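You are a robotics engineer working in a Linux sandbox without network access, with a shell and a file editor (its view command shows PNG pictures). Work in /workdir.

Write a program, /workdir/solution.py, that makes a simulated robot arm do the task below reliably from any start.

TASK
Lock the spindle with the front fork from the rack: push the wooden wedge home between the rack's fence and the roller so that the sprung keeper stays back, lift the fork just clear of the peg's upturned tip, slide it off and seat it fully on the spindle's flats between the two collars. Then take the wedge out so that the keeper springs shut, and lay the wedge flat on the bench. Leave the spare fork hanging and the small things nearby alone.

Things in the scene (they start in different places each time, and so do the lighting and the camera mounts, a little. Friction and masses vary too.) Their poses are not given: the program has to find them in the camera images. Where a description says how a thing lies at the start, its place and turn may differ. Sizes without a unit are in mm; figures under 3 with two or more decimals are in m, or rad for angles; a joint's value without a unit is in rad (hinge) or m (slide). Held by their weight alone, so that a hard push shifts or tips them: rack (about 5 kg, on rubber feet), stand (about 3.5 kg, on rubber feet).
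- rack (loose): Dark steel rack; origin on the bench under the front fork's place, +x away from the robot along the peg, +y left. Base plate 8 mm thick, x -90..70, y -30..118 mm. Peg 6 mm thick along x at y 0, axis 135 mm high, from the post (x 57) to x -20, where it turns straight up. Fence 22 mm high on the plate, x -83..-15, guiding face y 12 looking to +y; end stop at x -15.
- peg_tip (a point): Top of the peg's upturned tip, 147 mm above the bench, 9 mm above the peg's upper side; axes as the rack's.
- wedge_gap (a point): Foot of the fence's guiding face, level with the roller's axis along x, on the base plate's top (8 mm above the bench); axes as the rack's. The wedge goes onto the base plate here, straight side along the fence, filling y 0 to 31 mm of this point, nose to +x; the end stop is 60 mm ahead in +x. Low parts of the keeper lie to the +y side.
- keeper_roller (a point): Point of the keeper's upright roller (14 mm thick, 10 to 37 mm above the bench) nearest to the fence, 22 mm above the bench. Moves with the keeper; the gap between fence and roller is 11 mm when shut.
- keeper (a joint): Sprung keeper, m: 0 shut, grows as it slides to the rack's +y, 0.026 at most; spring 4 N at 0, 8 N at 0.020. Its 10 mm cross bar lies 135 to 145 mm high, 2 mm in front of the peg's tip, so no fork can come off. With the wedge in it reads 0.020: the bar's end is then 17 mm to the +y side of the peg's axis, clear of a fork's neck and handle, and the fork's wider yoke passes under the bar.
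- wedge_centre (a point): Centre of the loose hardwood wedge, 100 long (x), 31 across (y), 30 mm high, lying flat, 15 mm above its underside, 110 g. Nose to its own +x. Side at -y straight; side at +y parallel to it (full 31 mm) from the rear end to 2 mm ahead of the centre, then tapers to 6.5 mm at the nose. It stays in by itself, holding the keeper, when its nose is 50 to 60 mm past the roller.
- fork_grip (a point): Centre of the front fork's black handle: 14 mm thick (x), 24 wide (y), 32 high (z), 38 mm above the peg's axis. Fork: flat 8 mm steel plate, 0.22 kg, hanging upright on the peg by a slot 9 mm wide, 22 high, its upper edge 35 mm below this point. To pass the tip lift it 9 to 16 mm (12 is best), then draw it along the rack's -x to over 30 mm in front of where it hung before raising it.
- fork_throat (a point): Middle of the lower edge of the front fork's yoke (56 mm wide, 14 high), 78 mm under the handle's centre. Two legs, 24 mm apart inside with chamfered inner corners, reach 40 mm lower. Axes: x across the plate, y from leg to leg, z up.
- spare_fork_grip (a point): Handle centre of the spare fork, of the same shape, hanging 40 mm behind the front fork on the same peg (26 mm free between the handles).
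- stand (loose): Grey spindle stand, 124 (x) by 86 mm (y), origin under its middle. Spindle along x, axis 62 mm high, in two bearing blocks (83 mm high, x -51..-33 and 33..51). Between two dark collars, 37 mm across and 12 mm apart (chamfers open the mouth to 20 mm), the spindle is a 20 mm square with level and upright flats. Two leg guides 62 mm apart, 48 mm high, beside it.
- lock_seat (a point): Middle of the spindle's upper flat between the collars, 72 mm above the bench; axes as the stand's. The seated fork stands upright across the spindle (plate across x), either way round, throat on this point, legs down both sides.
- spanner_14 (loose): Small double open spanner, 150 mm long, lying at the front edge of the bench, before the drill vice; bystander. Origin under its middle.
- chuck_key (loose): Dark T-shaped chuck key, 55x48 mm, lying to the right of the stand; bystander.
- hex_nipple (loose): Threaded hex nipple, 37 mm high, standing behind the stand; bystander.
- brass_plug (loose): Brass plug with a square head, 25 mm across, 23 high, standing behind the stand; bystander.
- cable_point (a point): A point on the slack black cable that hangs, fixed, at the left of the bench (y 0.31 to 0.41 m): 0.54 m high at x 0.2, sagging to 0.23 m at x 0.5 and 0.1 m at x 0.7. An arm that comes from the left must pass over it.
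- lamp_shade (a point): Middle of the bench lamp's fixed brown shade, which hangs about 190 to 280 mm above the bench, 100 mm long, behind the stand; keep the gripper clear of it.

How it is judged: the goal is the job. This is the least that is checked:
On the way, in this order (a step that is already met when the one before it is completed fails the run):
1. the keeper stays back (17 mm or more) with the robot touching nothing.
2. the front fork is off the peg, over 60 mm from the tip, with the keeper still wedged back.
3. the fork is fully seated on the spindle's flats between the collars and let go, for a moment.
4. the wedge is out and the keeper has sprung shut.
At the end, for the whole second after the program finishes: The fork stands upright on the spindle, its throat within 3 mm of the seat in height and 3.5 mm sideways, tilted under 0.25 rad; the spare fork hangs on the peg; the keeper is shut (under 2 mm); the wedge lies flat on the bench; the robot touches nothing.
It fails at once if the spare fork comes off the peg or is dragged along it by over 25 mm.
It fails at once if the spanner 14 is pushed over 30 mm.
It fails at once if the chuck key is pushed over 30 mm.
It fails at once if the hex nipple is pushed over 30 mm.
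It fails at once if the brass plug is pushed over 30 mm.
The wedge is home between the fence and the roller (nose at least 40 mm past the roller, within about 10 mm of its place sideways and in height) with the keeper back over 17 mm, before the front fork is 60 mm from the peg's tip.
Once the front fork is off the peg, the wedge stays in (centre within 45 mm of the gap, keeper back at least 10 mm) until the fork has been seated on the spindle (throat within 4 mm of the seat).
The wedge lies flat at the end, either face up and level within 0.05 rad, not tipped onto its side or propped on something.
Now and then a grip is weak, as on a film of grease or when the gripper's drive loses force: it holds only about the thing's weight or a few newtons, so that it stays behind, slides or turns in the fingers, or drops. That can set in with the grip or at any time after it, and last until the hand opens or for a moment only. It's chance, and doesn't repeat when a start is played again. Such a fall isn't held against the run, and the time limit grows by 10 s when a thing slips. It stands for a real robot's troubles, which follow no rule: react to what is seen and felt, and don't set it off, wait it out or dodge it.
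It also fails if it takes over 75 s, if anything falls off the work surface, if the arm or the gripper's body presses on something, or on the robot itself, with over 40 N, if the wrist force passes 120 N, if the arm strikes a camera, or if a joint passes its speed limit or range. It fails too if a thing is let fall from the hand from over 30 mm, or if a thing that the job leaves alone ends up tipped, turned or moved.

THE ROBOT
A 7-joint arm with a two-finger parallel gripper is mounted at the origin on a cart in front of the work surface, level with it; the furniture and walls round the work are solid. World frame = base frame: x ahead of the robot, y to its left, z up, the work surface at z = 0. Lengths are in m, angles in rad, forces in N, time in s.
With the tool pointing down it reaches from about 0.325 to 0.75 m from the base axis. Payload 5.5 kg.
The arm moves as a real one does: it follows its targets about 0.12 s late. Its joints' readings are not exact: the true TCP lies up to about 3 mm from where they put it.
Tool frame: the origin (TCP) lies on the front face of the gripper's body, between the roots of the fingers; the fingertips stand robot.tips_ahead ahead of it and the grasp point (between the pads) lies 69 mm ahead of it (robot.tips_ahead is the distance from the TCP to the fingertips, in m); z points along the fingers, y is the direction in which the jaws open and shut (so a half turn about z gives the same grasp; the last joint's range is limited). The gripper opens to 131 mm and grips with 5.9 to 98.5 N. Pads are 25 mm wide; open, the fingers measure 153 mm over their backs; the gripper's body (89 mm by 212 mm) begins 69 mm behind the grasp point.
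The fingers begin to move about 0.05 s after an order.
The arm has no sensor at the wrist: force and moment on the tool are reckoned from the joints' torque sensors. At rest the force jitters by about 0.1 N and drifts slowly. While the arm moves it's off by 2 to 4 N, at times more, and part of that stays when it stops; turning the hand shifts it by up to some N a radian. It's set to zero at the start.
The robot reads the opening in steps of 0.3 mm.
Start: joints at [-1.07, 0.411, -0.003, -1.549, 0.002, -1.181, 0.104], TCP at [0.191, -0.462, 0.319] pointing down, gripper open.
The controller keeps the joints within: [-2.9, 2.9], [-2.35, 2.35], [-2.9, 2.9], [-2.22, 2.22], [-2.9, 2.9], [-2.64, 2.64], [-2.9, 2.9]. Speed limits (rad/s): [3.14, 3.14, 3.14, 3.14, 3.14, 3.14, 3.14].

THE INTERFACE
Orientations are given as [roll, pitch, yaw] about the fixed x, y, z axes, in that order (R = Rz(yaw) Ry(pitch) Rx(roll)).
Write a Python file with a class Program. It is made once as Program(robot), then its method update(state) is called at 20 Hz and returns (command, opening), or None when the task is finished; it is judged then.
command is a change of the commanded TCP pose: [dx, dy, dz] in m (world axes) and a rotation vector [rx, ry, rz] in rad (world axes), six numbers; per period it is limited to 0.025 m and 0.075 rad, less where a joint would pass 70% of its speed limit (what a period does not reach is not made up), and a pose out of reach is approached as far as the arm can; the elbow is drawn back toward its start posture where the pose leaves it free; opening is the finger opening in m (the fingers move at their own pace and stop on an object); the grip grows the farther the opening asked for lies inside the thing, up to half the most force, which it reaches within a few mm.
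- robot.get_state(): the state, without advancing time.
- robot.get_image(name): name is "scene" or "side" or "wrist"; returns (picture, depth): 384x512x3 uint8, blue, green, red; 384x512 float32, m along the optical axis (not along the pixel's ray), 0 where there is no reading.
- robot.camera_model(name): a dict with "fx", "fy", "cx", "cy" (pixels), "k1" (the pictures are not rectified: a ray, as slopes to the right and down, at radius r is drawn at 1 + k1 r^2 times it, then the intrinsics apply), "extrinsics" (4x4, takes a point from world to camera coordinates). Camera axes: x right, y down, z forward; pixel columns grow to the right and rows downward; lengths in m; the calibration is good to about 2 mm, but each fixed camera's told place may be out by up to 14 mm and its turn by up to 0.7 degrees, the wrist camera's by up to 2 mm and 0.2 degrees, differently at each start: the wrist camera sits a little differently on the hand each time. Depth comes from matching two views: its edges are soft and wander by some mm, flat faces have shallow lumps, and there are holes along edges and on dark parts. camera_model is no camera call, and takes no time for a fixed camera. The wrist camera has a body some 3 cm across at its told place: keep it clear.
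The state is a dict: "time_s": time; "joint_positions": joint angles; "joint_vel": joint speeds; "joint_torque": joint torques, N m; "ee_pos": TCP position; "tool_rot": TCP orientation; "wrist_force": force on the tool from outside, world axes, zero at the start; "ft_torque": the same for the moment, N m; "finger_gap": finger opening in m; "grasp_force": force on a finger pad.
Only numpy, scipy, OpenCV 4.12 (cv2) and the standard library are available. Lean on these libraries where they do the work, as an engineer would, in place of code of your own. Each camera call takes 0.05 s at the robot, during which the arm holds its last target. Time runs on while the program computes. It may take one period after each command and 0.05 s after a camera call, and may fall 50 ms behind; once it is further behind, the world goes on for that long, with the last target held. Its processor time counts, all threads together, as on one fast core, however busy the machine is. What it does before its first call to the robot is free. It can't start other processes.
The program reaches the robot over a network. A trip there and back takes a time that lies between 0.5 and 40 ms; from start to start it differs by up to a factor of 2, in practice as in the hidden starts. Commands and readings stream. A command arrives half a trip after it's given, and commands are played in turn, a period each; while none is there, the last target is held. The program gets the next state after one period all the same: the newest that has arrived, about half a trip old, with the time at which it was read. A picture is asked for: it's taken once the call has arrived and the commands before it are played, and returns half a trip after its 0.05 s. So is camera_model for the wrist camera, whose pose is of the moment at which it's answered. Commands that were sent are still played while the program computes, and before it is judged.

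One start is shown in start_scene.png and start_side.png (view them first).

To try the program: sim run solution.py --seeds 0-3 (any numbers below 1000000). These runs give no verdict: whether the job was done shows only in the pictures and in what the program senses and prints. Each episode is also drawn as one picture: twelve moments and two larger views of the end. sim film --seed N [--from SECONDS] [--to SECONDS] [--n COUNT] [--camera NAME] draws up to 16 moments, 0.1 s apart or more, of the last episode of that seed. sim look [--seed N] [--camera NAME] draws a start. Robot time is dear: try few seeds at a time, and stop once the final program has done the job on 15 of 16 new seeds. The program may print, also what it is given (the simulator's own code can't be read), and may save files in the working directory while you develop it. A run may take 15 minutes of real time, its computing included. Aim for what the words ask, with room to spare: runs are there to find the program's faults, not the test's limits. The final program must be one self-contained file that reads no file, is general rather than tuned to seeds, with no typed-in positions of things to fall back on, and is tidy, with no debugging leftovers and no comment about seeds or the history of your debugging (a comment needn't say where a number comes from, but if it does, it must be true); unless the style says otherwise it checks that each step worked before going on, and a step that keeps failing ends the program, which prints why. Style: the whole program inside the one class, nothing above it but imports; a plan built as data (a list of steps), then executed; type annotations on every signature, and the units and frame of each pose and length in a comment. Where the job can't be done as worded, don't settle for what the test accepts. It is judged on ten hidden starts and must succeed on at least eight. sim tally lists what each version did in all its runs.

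View /workdir/start_scene.png

View /workdir/start_side.png

```bash
cd /workdir; ls -la; sim --help; sim run --help; sim film --help; sim look --help; sim tally; nproc; python3 -V
```

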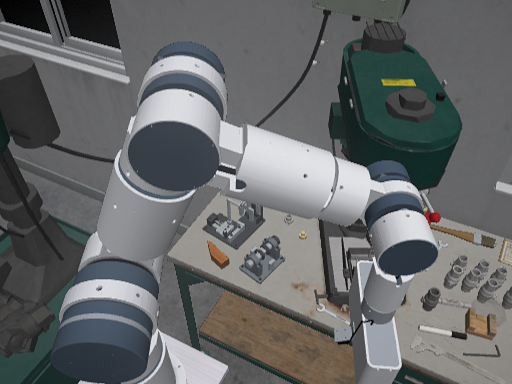

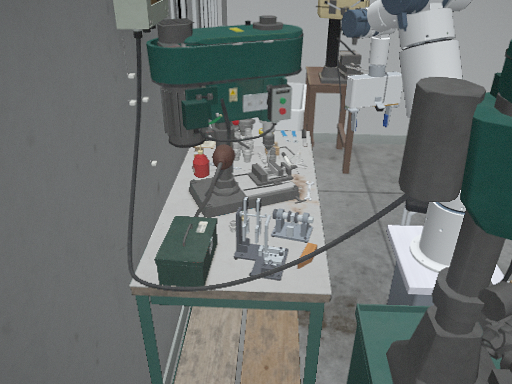

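```text
total 596
drwxr-xr-x  3 agent agent   4096 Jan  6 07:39 .
drwxr-xr-x 23 root  root    4096 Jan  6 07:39 ..
drwxr-xr-x  2 agent agent   4096 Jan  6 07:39 pics
-rw-r--r--  1 agent agent 280185 Jan  1  1970 start_scene.png
-rw-r--r--  1 agent agent 315302 Jan  1  1970 start_side.png
usage: sim [-h] {run,look,film,tally} ...

positional arguments:
  {run,look,film,tally}

options:
  -h, --help            show this help message and exit
usage: sim run [-h] [--seeds SEEDS] [--film] program

positional arguments:
  program

options:
  -h, --help     show this help message and exit
  --seeds SEEDS
  --film
usage: sim film [-h] [--seed SEED] [--from START] [--to STOP] [--n N]
                [--camera CAMERA]

options:
  -h, --help       show this help message and exit
  --seed SEED
  --from START
  --to STOP
  --n N
  --camera CAMERA
usage: sim look [-h] [--seed SEED] [--camera CAMERA]

options:
  -h, --help       show this help message and exit
  --seed SEED
  --camera CAMERA
no runs yet
4
Python 3.13.15
```

```bash
cd /workdir; sim look --seed 1; sim look --seed 1 --camera wrist; ls pics
cat > probe0.py <<'E'
import numpy as np, pickle, time
class Program:
    def __init__(s, robot):
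        s.r=robot
        print(dir(robot), robot.tips_ahead)
        print(robot.get_state())
        d={}
        for n in ("scene","side","wrist"):
            d[n]=(robot.get_image(n), robot.camera_model(n)); print(n, d[n][1])
        d['state']=robot.get_state()
        pickle.dump(d,open('/workdir/p0_%d.pkl'%int(time.time()*1000),'wb'))
    def update(s,state): return None
E
sim run probe0.py --seeds 0-1; ls . pics
```

```text
picture: /workdir/pics/look_1.png
picture: /workdir/pics/look_2.png
look_1.png
look_2.png
seed 0: ran (1.46 s)
  peaks (forces smoothed over 0.04 s; joint_speed as a share of its limit): {'wrist_N': 0.61, 'joint_speed': 0.0}
  printed:
    ['MotionError', '__class__', '__delattr__', '__dict__', '__dir__', '__doc__', '__eq__', '__format__', '__ge__', '__getattribute__', '__getstate__', '__gt__', '__hash__', '__init__', '__init_subclass__', '__le__', '__lt__', '__module__', '__ne__', '__new__', '__reduce__', '__reduce_ex__', '__repr__', '__setattr__', '__sizeof__', '__str__', '__subclasshook__', '__weakref__', 'camera_model', 'get_image', 'get_state', 'tips_ahead'] 0.0809
    {'time_s': 0.0, 'joint_positions': array([-1.07037184,  0.41827358, -0.0019872 , -1.55594609,  0.00278366,
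           -1.18112933,  0.10395192]), 'joint_vel': array([-3.80751378e-03,  6.47262631e-07, -2.85331150e-03, -3.03192018e-04,
           -1.32375408e-04,  2.03434914e-03,  7.09231495e-04]), 'joint_torque': array([-1.43901021e-02, -5.72439062e+01, -4.88213095e+00,  2.17902608e+01,
           -1.87026324e+00, -1.86246800e-01,  1.48725339e-02]), 'ee_pos': array([ 0.19082651, -0.45868677,  0.31362273]), 'tool_rot': array([-3.14127642,  0.01386376, -1.17721818]), 'wrist_force': array([0., 0., 0.]), 'ft_torque': array([-0.00231423, -0.00149693, -0.00348097]), 'grasp_force': 0.0, 'finger_gap': 0.130972}
    scene {'fx': 439.02688658623197, 'fy': 439.02688658623197, 'cx': 259.45799956064826, 'cy': 192.9924874249971, 'k1': -0.0008760569272021721, 'extrinsics': array([[ 0.44646364, -0.89428424, -0.03042888, -0.26853067],
           [-0.64284043, -0.29690615, -0.7061182 ,  0.48520741],
           [ 0.62243586,  0.33481702, -0.70743987,  1.10744598],
           [ 0.        ,  0.        ,  0.        ,  1.        ]])}
    side {'fx': 446.0896598170571, 'fy': 446.0896598170571, 'cx': 256.1394526831284, 'cy': 195.55680550503652, 'k1': -0.05865203750047189, 'extrinsics': array([[-0.99888714, -0.04672054, -0.00645547,  0.57201556],
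           [-0.0169019 ,  0.4823747 , -0.87580191,  0.17571454],
           [ 0.04403189, -0.87471815, -0.48262755,  1.37353688],
           [ 0.        ,  0.        ,  0.        ,  1.        ]])}
    wrist {'fx': 280.94115035430525, 'fy': 280.94115035430525, 'cx': 261.0385447794678, 'cy': 190.45162417871856, 'k1': -0.03424319156460696, 'extrinsics': array([[-9.23636434e-01, -3.83268979e-01, -7.92811805e-04,
            -7.16032096e-03],
           [-3.68141525e-01,  8.86601692e-01,  2.80016530e-01,
             4.40189856e-01],
           [-1.06618741e-01,  2.58925336e-01, -9.59994851e-01,
             5.59747842e-01],
           [ 0.00000000e+00,  0.00000000e+00,  0.00000000e+00,
             1.00000000e+00]])}
seed 1: ran (1.46 s)
  peaks (forces smoothed over 0.04 s; joint_speed as a share of its limit): {'wrist_N': 0.61, 'joint_speed': 0.0}
  printed:
    ['MotionError', '__class__', '__delattr__', '__dict__', '__dir__', '__doc__', '__eq__', '__format__', '__ge__', '__getattribute__', '__getstate__', '__gt__', '__hash__', '__init__', '__init_subclass__', '__le__', '__lt__', '__module__', '__ne__', '__new__', '__reduce__', '__reduce_ex__', '__repr__', '__setattr__', '__sizeof__', '__str__', '__subclasshook__', '__weakref__', 'camera_model', 'get_image', 'get_state', 'tips_ahead'] 0.0809
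    {'time_s': 0.0, 'joint_positions': array([-1.07033669,  0.41830579, -0.00203623, -1.55598108,  0.00279359,
           -1.18103635,  0.10388244]), 'joint_vel': array([-3.60757106e-03,  5.08430183e-04, -2.44670383e-04,  8.79659309e-04,
            3.92567701e-05,  9.96490327e-04,  1.10095573e-03]), 'joint_torque': array([-1.22730506e-02, -5.72281533e+01, -4.87455797e+00,  2.18090129e+01,
           -1.85623078e+00, -1.80196593e-01,  1.46258862e-02]), 'ee_pos': array([ 0.19082653, -0.45869279,  0.31359809]), 'tool_rot': array([-3.14128363,  0.01383692, -1.17716254]), 'wrist_force': array([0., 0., 0.]), 'ft_torque': array([ 0.00343505, -0.00785925,  0.00232524]), 'grasp_force': 0.0, 'finger_gap': 0.130972}
    scene {'fx': 439.02688658623197, 'fy': 439.02688658623197, 'cx': 259.45799956064826, 'cy': 192.9924874249971, 'k1': -0.0008760569272021721, 'extrinsics': array([[ 0.46722122, -0.88411844, -0.00623825, -0.276365  ],
           [-0.61908453, -0.32210778, -0.71622686,  0.50611201],
           [ 0.63121998,  0.33849839, -0.69783964,  1.07780436],
           [ 0.        ,  0.        ,  0.        ,  1.        ]])}
    side {'fx': 446.0896598170571, 'fy': 446.0896598170571, 'cx': 256.1394526831284, 'cy': 195.55680550503652, 'k1': -0.05865203750047189, 'extrinsics': array([[-0.99960589, -0.02775564, -0.00420695,  0.56687072],
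           [-0.01005519,  0.49391663, -0.86945113,  0.17292191],
           [ 0.02621005, -0.86906616, -0.49400105,  1.40064988],
           [ 0.        ,  0.        ,  0.        ,  1.        ]])}
    wrist {'fx': 280.94115035430525, 'fy': 280.94115035430525, 'cx': 261.0385447794678, 'cy': 190.45162417871856, 'k1': -0.03424319156460696, 'extrinsics': array([[-9.23636434e-01, -3.83268979e-01, -7.92811805e-04,
            -7.16106999e-03],
           [-3.68141525e-01,  8.86601692e-01,  2.80016530e-01,
             4.40190353e-01],
           [-1.06618741e-01,  2.58925336e-01, -9.59994851e-01,
             5.59745581e-01],
           [ 0.00000000e+00,  0.00000000e+00,  0.00000000e+00,
             1.00000000e+00]])}
2 run
.:
p0_1799221240010.pkl
p0_1799221240866.pkl
pics
probe0.py
start_scene.png
start_side.png

pics:
look_1.png
look_2.png
```

```bash
cd /workdir; cat > v0.py <<'E'
import pickle,glob,cv2,numpy as np
from scipy.spatial.transform import Rotation as R
np.set_printoptions(precision=4,suppress=True)
fs=sorted(glob.glob('p0_*.pkl'))
rows=[]
for f in fs:
    d=pickle.load(open(f,'rb'))
    for n in ('scene','side','wrist'):
        print(n,np.linalg.inv(d[n][1]['extrinsics'])[:3,3])
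    s=d['state'];T=np.eye(4);T[:3,:3]=R.from_euler('xyz',s['tool_rot']).as_matrix();T[:3,3]=s['ee_pos']
    print(np.linalg.inv(T)@np.linalg.inv(d['wrist'][1]['extrinsics']))
    a=d['scene'][0][0][170:310,170:350]; b=d['side'][0][0][160:300,170:350]
    rows.append(np.hstack([cv2.resize(x,None,fx=4,fy=4,interpolation=cv2.INTER_CUBIC) for x in (a,b)]))
cv2.imwrite('a.png',np.vstack(rows))
E
python3 v0.py; python3 -c "import matplotlib; print('mpl')"; python3 -c "import mujoco"
```

View /workdir/a.png

View /workdir/pics/look_1.png

View /workdir/pics/look_2.png

```text
scene [-0.2379 -0.4462  1.1129]
side [0.5317 1.1476 0.8447]
wrist [ 0.2151 -0.538   0.4141]
[[-0.0002 -0.9637 -0.267   0.0811]
 [ 1.     -0.     -0.0006  0.0079]
 [ 0.0005 -0.267   0.9637 -0.1015]
 [ 0.      0.      0.      1.    ]]
scene [-0.2575 -0.4669  1.1179]
side [0.5139 1.1434 0.8205]
wrist [ 0.2151 -0.538   0.4141]
[[-0.0002 -0.9637 -0.2669  0.0811]
 [ 1.     -0.0001 -0.0006  0.0079]
 [ 0.0005 -0.2669  0.9637 -0.1015]
 [ 0.      0.      0.      1.    ]]
Traceback (most recent call last):
  File "<string>", line 1, in <module>
    import matplotlib; print('mpl')
    ^^^^^^^^^^^^^^^^^
ModuleNotFoundError: No module named 'matplotlib'
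```

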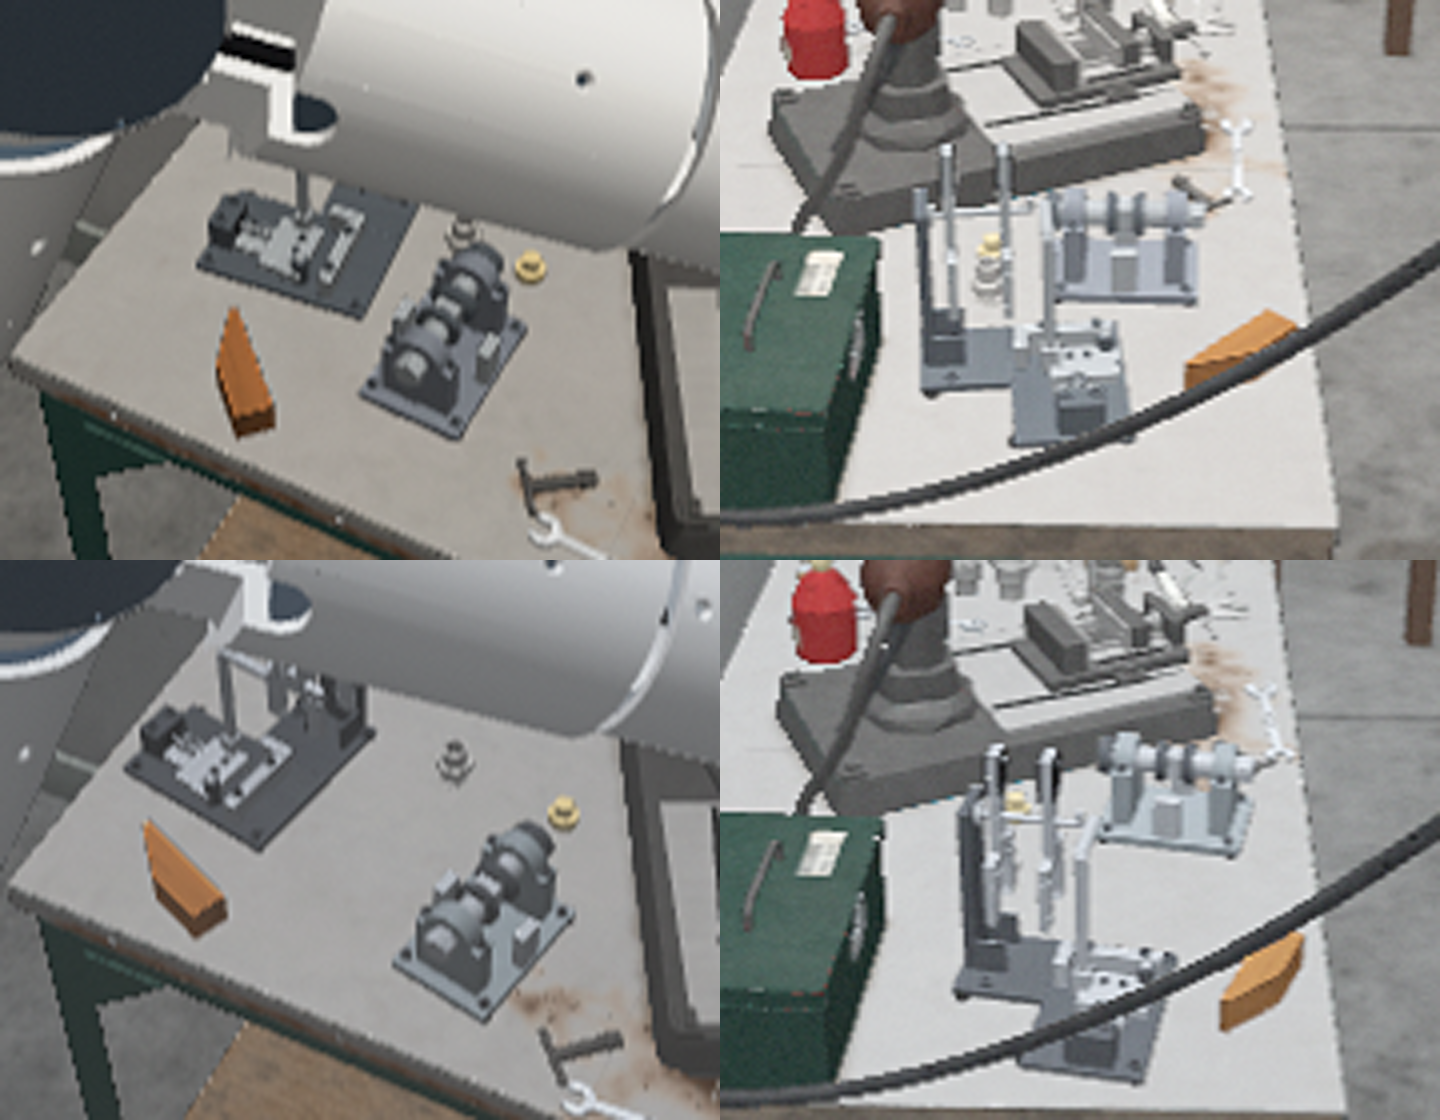

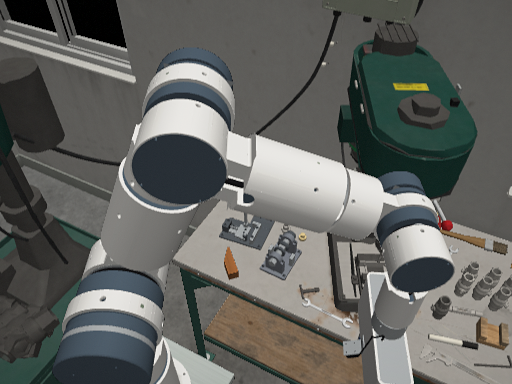

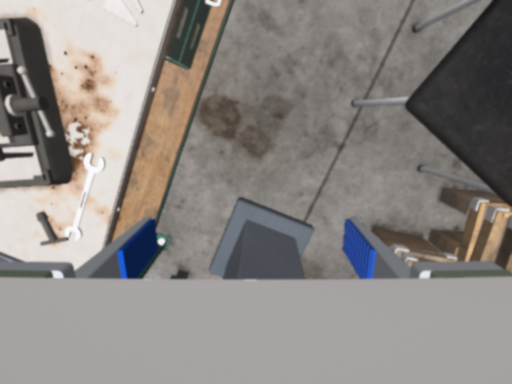

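```bash
cd /workdir; cat > util.py <<'E'
import pickle,glob,cv2,numpy as np
from scipy.spatial.transform import Rotation as R
np.set_printoptions(precision=4,suppress=True,linewidth=150)
def rays(m):
    v,u=np.mgrid[:384,:512]
    x=(u-m['cx'])/m['fx'];y=(v-m['cy'])/m['fy']
    a,b=x.copy(),y.copy()
    for _ in range(6):
        s=1+m['k1']*(a*a+b*b);a=x/s;b=y/s
    return np.dstack([a,b,np.ones_like(a)])
def cloud(img,dep,m):
    T=np.linalg.inv(m['extrinsics'])
    return (rays(m)*dep[...,None])@T[:3,:3].T+T[:3,3]
def proj(P,m):
    c=P@m['extrinsics'][:3,:3].T+m['extrinsics'][:3,3]
    s=c[...,:2]/c[...,2:]
    s=s*(1+m['k1']*(s*s).sum(-1,keepdims=True))
    return s*[m['fx'],m['fy']]+[m['cx'],m['cy']]
E
cat > v1.py <<'E'
from util import *
fs=sorted(glob.glob('p0_*.pkl'))
d=pickle.load(open(fs[1],'rb'))
S=700
im=np.zeros((int(1.3*S),int(1.5*S),3),np.uint8);im2=im.copy()
P=[];C=[]
for n in ('scene','side'):
    (i,dep),m=d[n];p=cloud(i,dep,m);k=(dep>0)&(p[...,2]>-0.05)&(p[...,2]<0.8);P.append(p[k]);C.append(i[k])
P=np.vstack(P);C=np.vstack(C);o=np.argsort(P[:,2])
cm=cv2.applyColorMap(np.arange(256,dtype=np.uint8)[None],cv2.COLORMAP_TURBO)[0]
for p,c in zip(P[o],C[o]):
    q=(int((0.75-p[1])*S),int((1.0-p[0])*S))
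    cv2.circle(im,q,1,tuple(int(x) for x in cm[int(np.clip(p[2]/0.8*255,0,255))]),-1)
for x in np.arange(-0.2,1,0.1):
    cv2.line(im,(0,int((1-x)*S)),(2000,int((1-x)*S)),(90,90,90));cv2.putText(im,'%.1f'%x,(0,int((1-x)*S)),0,0.4,(255,255,255))
for y in np.arange(-0.7,.75,0.1):
    cv2.line(im,(int((.75-y)*S),0),(int((.75-y)*S),2000),(90,90,90));cv2.putText(im,'%.1f'%y,(int((.75-y)*S),12),0,0.4,(255,255,255))
for z in np.arange(0,.8,.1): cv2.putText(im,'z%.1f'%z,(990,700+int(z*200)),0,0.5,tuple(int(x) for x in cm[int(z/.8*255)]),2)
cv2.imwrite('a.png',im)
E
python3 v1.py
```

View /workdir/a.png

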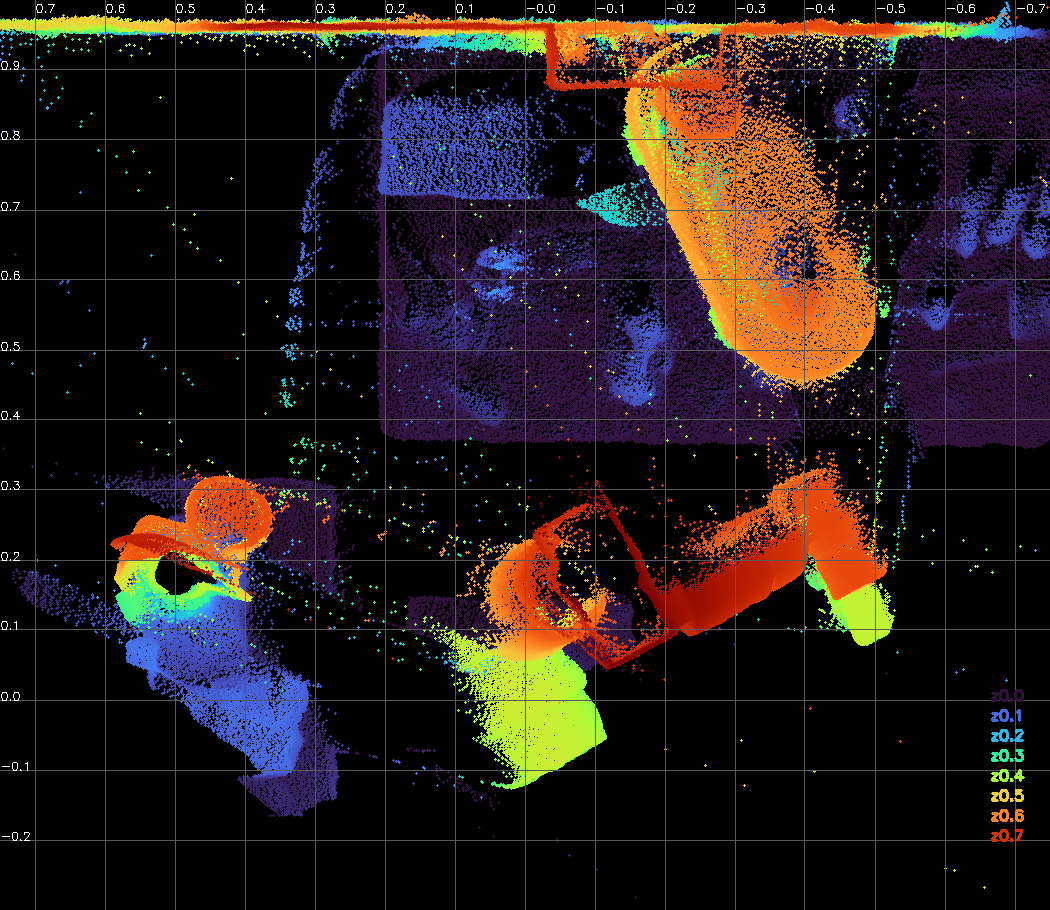

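```bash
cd /workdir; mkdir -p d; cat > probe1.py <<'E'
import numpy as np, pickle, time
from scipy.spatial.transform import Rotation as R
def rot(yaw,tilt=0): return R.from_euler('z',yaw)*R.from_euler('y',-tilt)*R.from_euler('x',np.pi)
class Program:
    def __init__(s, robot):
        s.r=robot; s.log=[]; s.views=[]; s.g=s.run(); s.op=0.131
        s.st=robot.get_state(); s.p=s.st['ee_pos'].copy(); s.R=R.from_euler('xyz',s.st['tool_rot'])
    def move(s,p,Rt,v=0.3,w=0.9):
        p=np.array(p,float);p0=s.p.copy();R0=s.R;rv=(Rt*R0.inv()).as_rotvec()
        n=int(max(np.linalg.norm(p-p0)/v,np.linalg.norm(rv)/w,0.3)*1.5/0.05)+1
        for i in range(1,n+1):
            t=i/n;t=t*t*(3-2*t)
            pn=p0+(p-p0)*t;Rn=R.from_rotvec(rv*t)*R0
            c=np.r_[pn-s.p,(Rn*s.R.inv()).as_rotvec()];s.p=pn;s.R=Rn
            yield c
    def wait(s,n):
        for i in range(n): yield np.zeros(6)
    def snap(s):
        yield from s.wait(8)
        im=s.r.get_image('wrist');m=s.r.camera_model('wrist');s.views.append((im,m,s.r.get_state()))
        print(len(s.views)-1,s.st['time_s'],s.p.round(4),(s.st['ee_pos']-s.p).round(4),(R.from_euler('xyz',s.st['tool_rot'])*s.R.inv()).as_rotvec().round(4),s.st['joint_positions'].round(2),s.st['wrist_force'].round(1))
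    def run(s):
        s.fixed={n:(s.r.get_image(n),s.r.camera_model(n)) for n in('scene','side')}
        yield from s.move([0.38,-0.05,0.31],rot(0))
        for p,y,t in [([0.45,-0.03,0.30],0,0.25),([0.44,0.05,0.22],0,0.35),([0.47,0.05,0.16],0,0.4),([0.43,0.06,0.13],0,0),([0.45,-0.12,0.2],0,0.0),([0.45,-0.12,0.2],0,0.25),([0.55,0.04,0.29],0,0),([0.55,0.06,0.29],1.4,0),([0.50,0.06,0.29],2.6,0),([0.52,0.0,0.29],0,0),([0.52,0.0,0.29],-1.4,0)]:
            yield from s.move(p,rot(y,t)); yield from s.snap()
        for o in (0.06,0.024,0.0):
            s.op=o; yield from s.wait(16); yield from s.snap()
        pickle.dump(dict(log=s.log,views=s.views,fixed=s.fixed),open('/workdir/d/p1_%d.pkl'%int(time.time()*1000),'wb'))
    def update(s,state):
        s.st=state
        c=next(s.g,None)
        s.log.append((state,s.p.copy(),s.R.as_rotvec(),s.op))
        return None if c is None else (c,s.op)
E
sim run probe1.py --seeds 1; ls d pics
```

```text
seed 1: ran (28.28 s)
  peaks (forces smoothed over 0.04 s; joint_speed as a share of its limit): {'wrist_N': 2.78, 'joint_speed': 0.38}
  printed:
    0 3.2583 [ 0.45 -0.03  0.3 ] [-0.0011 -0.004   0.0048] [-0.0027 -0.01   -0.001 ] [-0.05  0.14  0.11 -2.01 -0.05 -0.74  0.1 ] [1.5 4.9 0.7]
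    1 4.3083 [0.44 0.05 0.22] [-0.0004 -0.0042  0.0055] [-0.0001 -0.0123 -0.0029] [ 0.43  0.31 -0.16 -2.19 -0.17 -0.3   0.44] [0.1 5.5 1.3]
    2 5.2167 [0.47 0.05 0.16] [ 0.0013 -0.0028  0.0062] [ 0.0009 -0.0162 -0.0004] [ 0.46  0.52 -0.22 -2.17 -0.05 -0.06  0.34] [-0.1  5.6  2.3]
    3 6.375 [0.43 0.06 0.13] [ 0.0009 -0.0034  0.0062] [ 0.0004 -0.0153 -0.0017] [ 0.28  0.56 -0.03 -1.97  0.02 -0.59  0.23] [0.3 3.9 0.2]
    4 7.825 [ 0.45 -0.12  0.2 ] [ 0.0004 -0.0025  0.0052] [ 0.0011 -0.0128 -0.0007] [-0.13  0.49 -0.04 -1.81  0.03 -0.83 -0.18] [1.9 4.9 0.8]
    5 8.7333 [ 0.45 -0.12  0.2 ] [ 0.0017 -0.0038  0.0079] [-0.0013 -0.0174 -0.0001] [-0.14  0.39 -0.07 -2.    0.16 -0.49 -0.32] [0.4 5.1 0.9]
    6 10.2333 [0.55 0.04 0.29] [-0.0002 -0.0032  0.0051] [-0.0005 -0.0125 -0.0009] [ 0.15  0.52  0.03 -1.44 -0.02 -1.17  0.18] [ 2.1  2.6 -0.6]
    7 13.0417 [0.55 0.06 0.29] [ 0.0004 -0.0034  0.0071] [ 0.0126 -0.0048  0.0003] [ 0.05  0.48  0.22 -1.49 -0.1  -1.18 -1.12] [-1.5  5.9  0.9]
    8 15.55 [0.5  0.06 0.29] [-0.0009 -0.0035  0.006 ] [ 0.0065  0.013  -0.0005] [ 0.06  0.38  0.22 -1.65 -0.08 -1.13 -2.31] [-4.7  4.7 -0.9]
    9 20.35 [0.52 0.   0.29] [ 0.0002 -0.0032  0.0058] [-0.0002 -0.012  -0.0012] [ 0.22  0.53 -0.19 -1.46  0.11 -1.14  0.01] [ 1.5  4.9 -1.3]
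    10 23.1583 [0.52 0.   0.29] [ 0.0006 -0.0032  0.0054] [-0.014  -0.0006 -0.0007] [ 0.26  0.56 -0.24 -1.43  0.13 -1.16  1.4 ] [-0.5  1.3  1.4]
    11 24.4167 [0.52 0.   0.29] [ 0.0006 -0.0032  0.0058] [-0.0137 -0.0022 -0.0008] [ 0.2   0.53 -0.15 -1.47  0.07 -1.15  1.44] [0.4 1.4 0.5]
    12 25.6667 [0.52 0.   0.29] [ 0.0006 -0.0032  0.0058] [-0.0137 -0.0021 -0.0008] [ 0.17  0.51 -0.1  -1.49  0.04 -1.15  1.47] [1.  1.3 0.6]
    13 26.925 [0.52 0.   0.29] [ 0.0006 -0.0032  0.0058] [-0.0137 -0.0021 -0.0008] [ 0.14  0.49 -0.06 -1.5   0.01 -1.14  1.49] [0.8 0.9 0.3]
seed 1 drawn, picture: /workdir/pics/film_3_1.png
1 run
d:
p1_1799221401158.pkl

pics:
film_3_1.png
look_1.png
look_2.png
```

```bash
cd /workdir; cat > v2.py <<'E'
from util import *
d=pickle.load(open(sorted(glob.glob('d/p1_*'))[0],'rb'))
V=d['views']
ims=[v[0][0] for v in V]
cv2.imwrite('a.png',np.vstack([np.hstack(ims[i:i+3]) for i in (0,3,6,9)]))
for l in d['log'][:12]: print(l[0]['time_s'],l[0]['ee_pos']-l[1],l[0]['wrist_force'])
E
python3 v2.py
```

View /workdir/a.png

```text
0.0 [-0.0003 -0.0006  0.    ] [0. 0. 0.]
0.1583 [-0.001  -0.0023  0.0001] [-0.6404  0.3141  0.1211]
0.2083 [-0.0024 -0.0051  0.0003] [-0.4692  0.0115 -0.4636]
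0.2583 [-0.0041 -0.0089  0.0003] [-0.7942  0.3629 -0.3633]
0.3083 [-0.006  -0.013   0.0006] [-0.753   0.3642  0.1328]
0.3583 [-0.0074 -0.0168  0.0014] [-0.3895 -0.2873 -1.5257]
0.4083 [-0.0086 -0.0201  0.0024] [-1.7159  0.1491  1.0012]
0.4583 [-0.0098 -0.023   0.0033] [-0.4363 -1.0738  0.1294]
0.5083 [-0.011  -0.0257  0.0042] [-0.9824 -1.5579  1.2197]
0.5583 [-0.0121 -0.0283  0.0049] [ 0.0672 -0.9925  0.3775]
0.6083 [-0.0134 -0.0307  0.0054] [ 2.0611 -1.0681  0.8247]
0.6583 [-0.0147 -0.033   0.0057] [1.0269 0.2526 0.2538]
```

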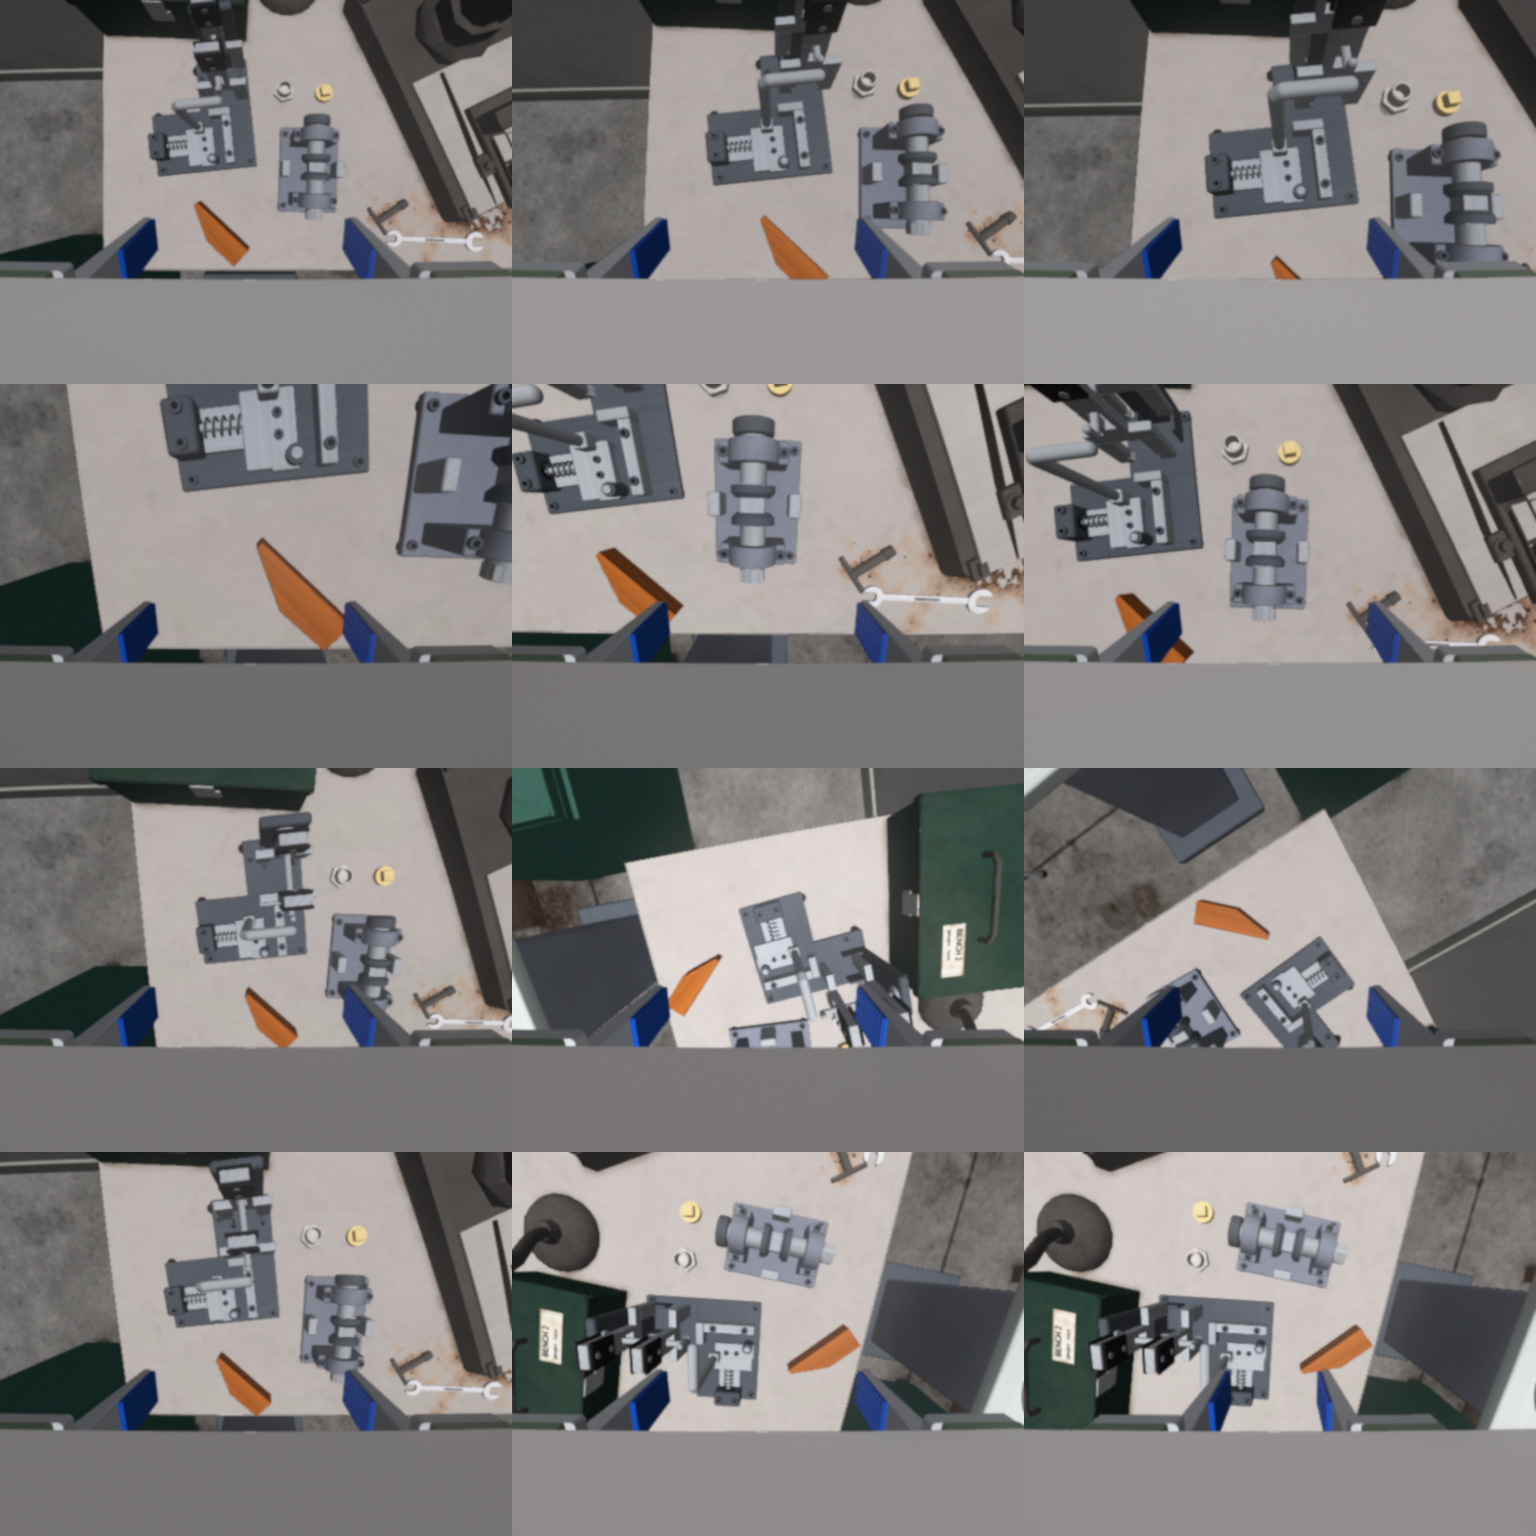

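```bash
cd /workdir; cat > v3.py <<'E'
from util import *
d=pickle.load(open(sorted(glob.glob('d/p1_*'))[0],'rb'))
V=d['views']
rows=[]
for k,(x0,y0) in ((2,(170,0)),(4,(120,0)),(9,(140,0)),(10,(40,60))):
    (im,dep),m,s=V[k];P=cloud(im,dep,m)
    h=cv2.applyColorMap(np.clip((P[...,2]+0.01)/0.21*255,0,255).astype(np.uint8),cv2.COLORMAP_TURBO);h[dep==0]=0
    rows.append(np.hstack([cv2.resize(a[y0:y0+230,x0:x0+250],None,fx=3.5,fy=3.5,interpolation=cv2.INTER_CUBIC if a is im else cv2.INTER_NEAREST) for a in (im,h)]))
cv2.imwrite('a.png',np.vstack(rows[:2]));cv2.imwrite('b.png',np.vstack(rows[2:]))
for (im,dep),m,s in V:
    P=cloud(im,dep,m);k=(dep>0)&(abs(P[...,2])<0.006)&(P[...,0]>0.38)
    p=P[k];A=np.c_[p[:,0]-.5,p[:,1],np.ones(len(p))];c=np.linalg.lstsq(A,p[:,2],rcond=None)[0];print(c,np.std(A@c-p[:,2]),dep[dep>0].min())
E
python3 v3.py
```

View /workdir/a.png

View /workdir/b.png

```text
[ 0.0038 -0.0009  0.0018] 0.0010481981636635616 0.054391
[0.0041 0.0007 0.0019] 0.0009596975956145649 0.05418373
[0.0052 0.0002 0.0019] 0.0008781665411114825 0.05441686
[ 0.0037 -0.0003  0.0009] 0.000884830721363878 0.054298684
[ 0.0036 -0.0024  0.0011] 0.0009880144386229164 0.05452677
[ 0.0028 -0.0021  0.0013] 0.0009406742657082803 0.053968668
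[ 0.0026 -0.0015  0.0011] 0.0011203309306060364 0.054225005
[ 0.0036 -0.0024  0.0015] 0.0010381419064461328 0.054565277
[ 0.0072 -0.003   0.002 ] 0.0010378861471648816 0.05461628
[ 0.0025 -0.0021  0.0013] 0.0010642018883614366 0.05454138
[ 0.0051 -0.0019  0.0015] 0.0010006320350096156 0.05435959
[ 0.0052 -0.0015  0.0012] 0.001034165944183334 0.05384851
[ 0.005  -0.0012  0.0012] 0.0010354734751846111 0.05456829
[ 0.0051 -0.0014  0.0011] 0.0010400073927241266 0.05393781
```

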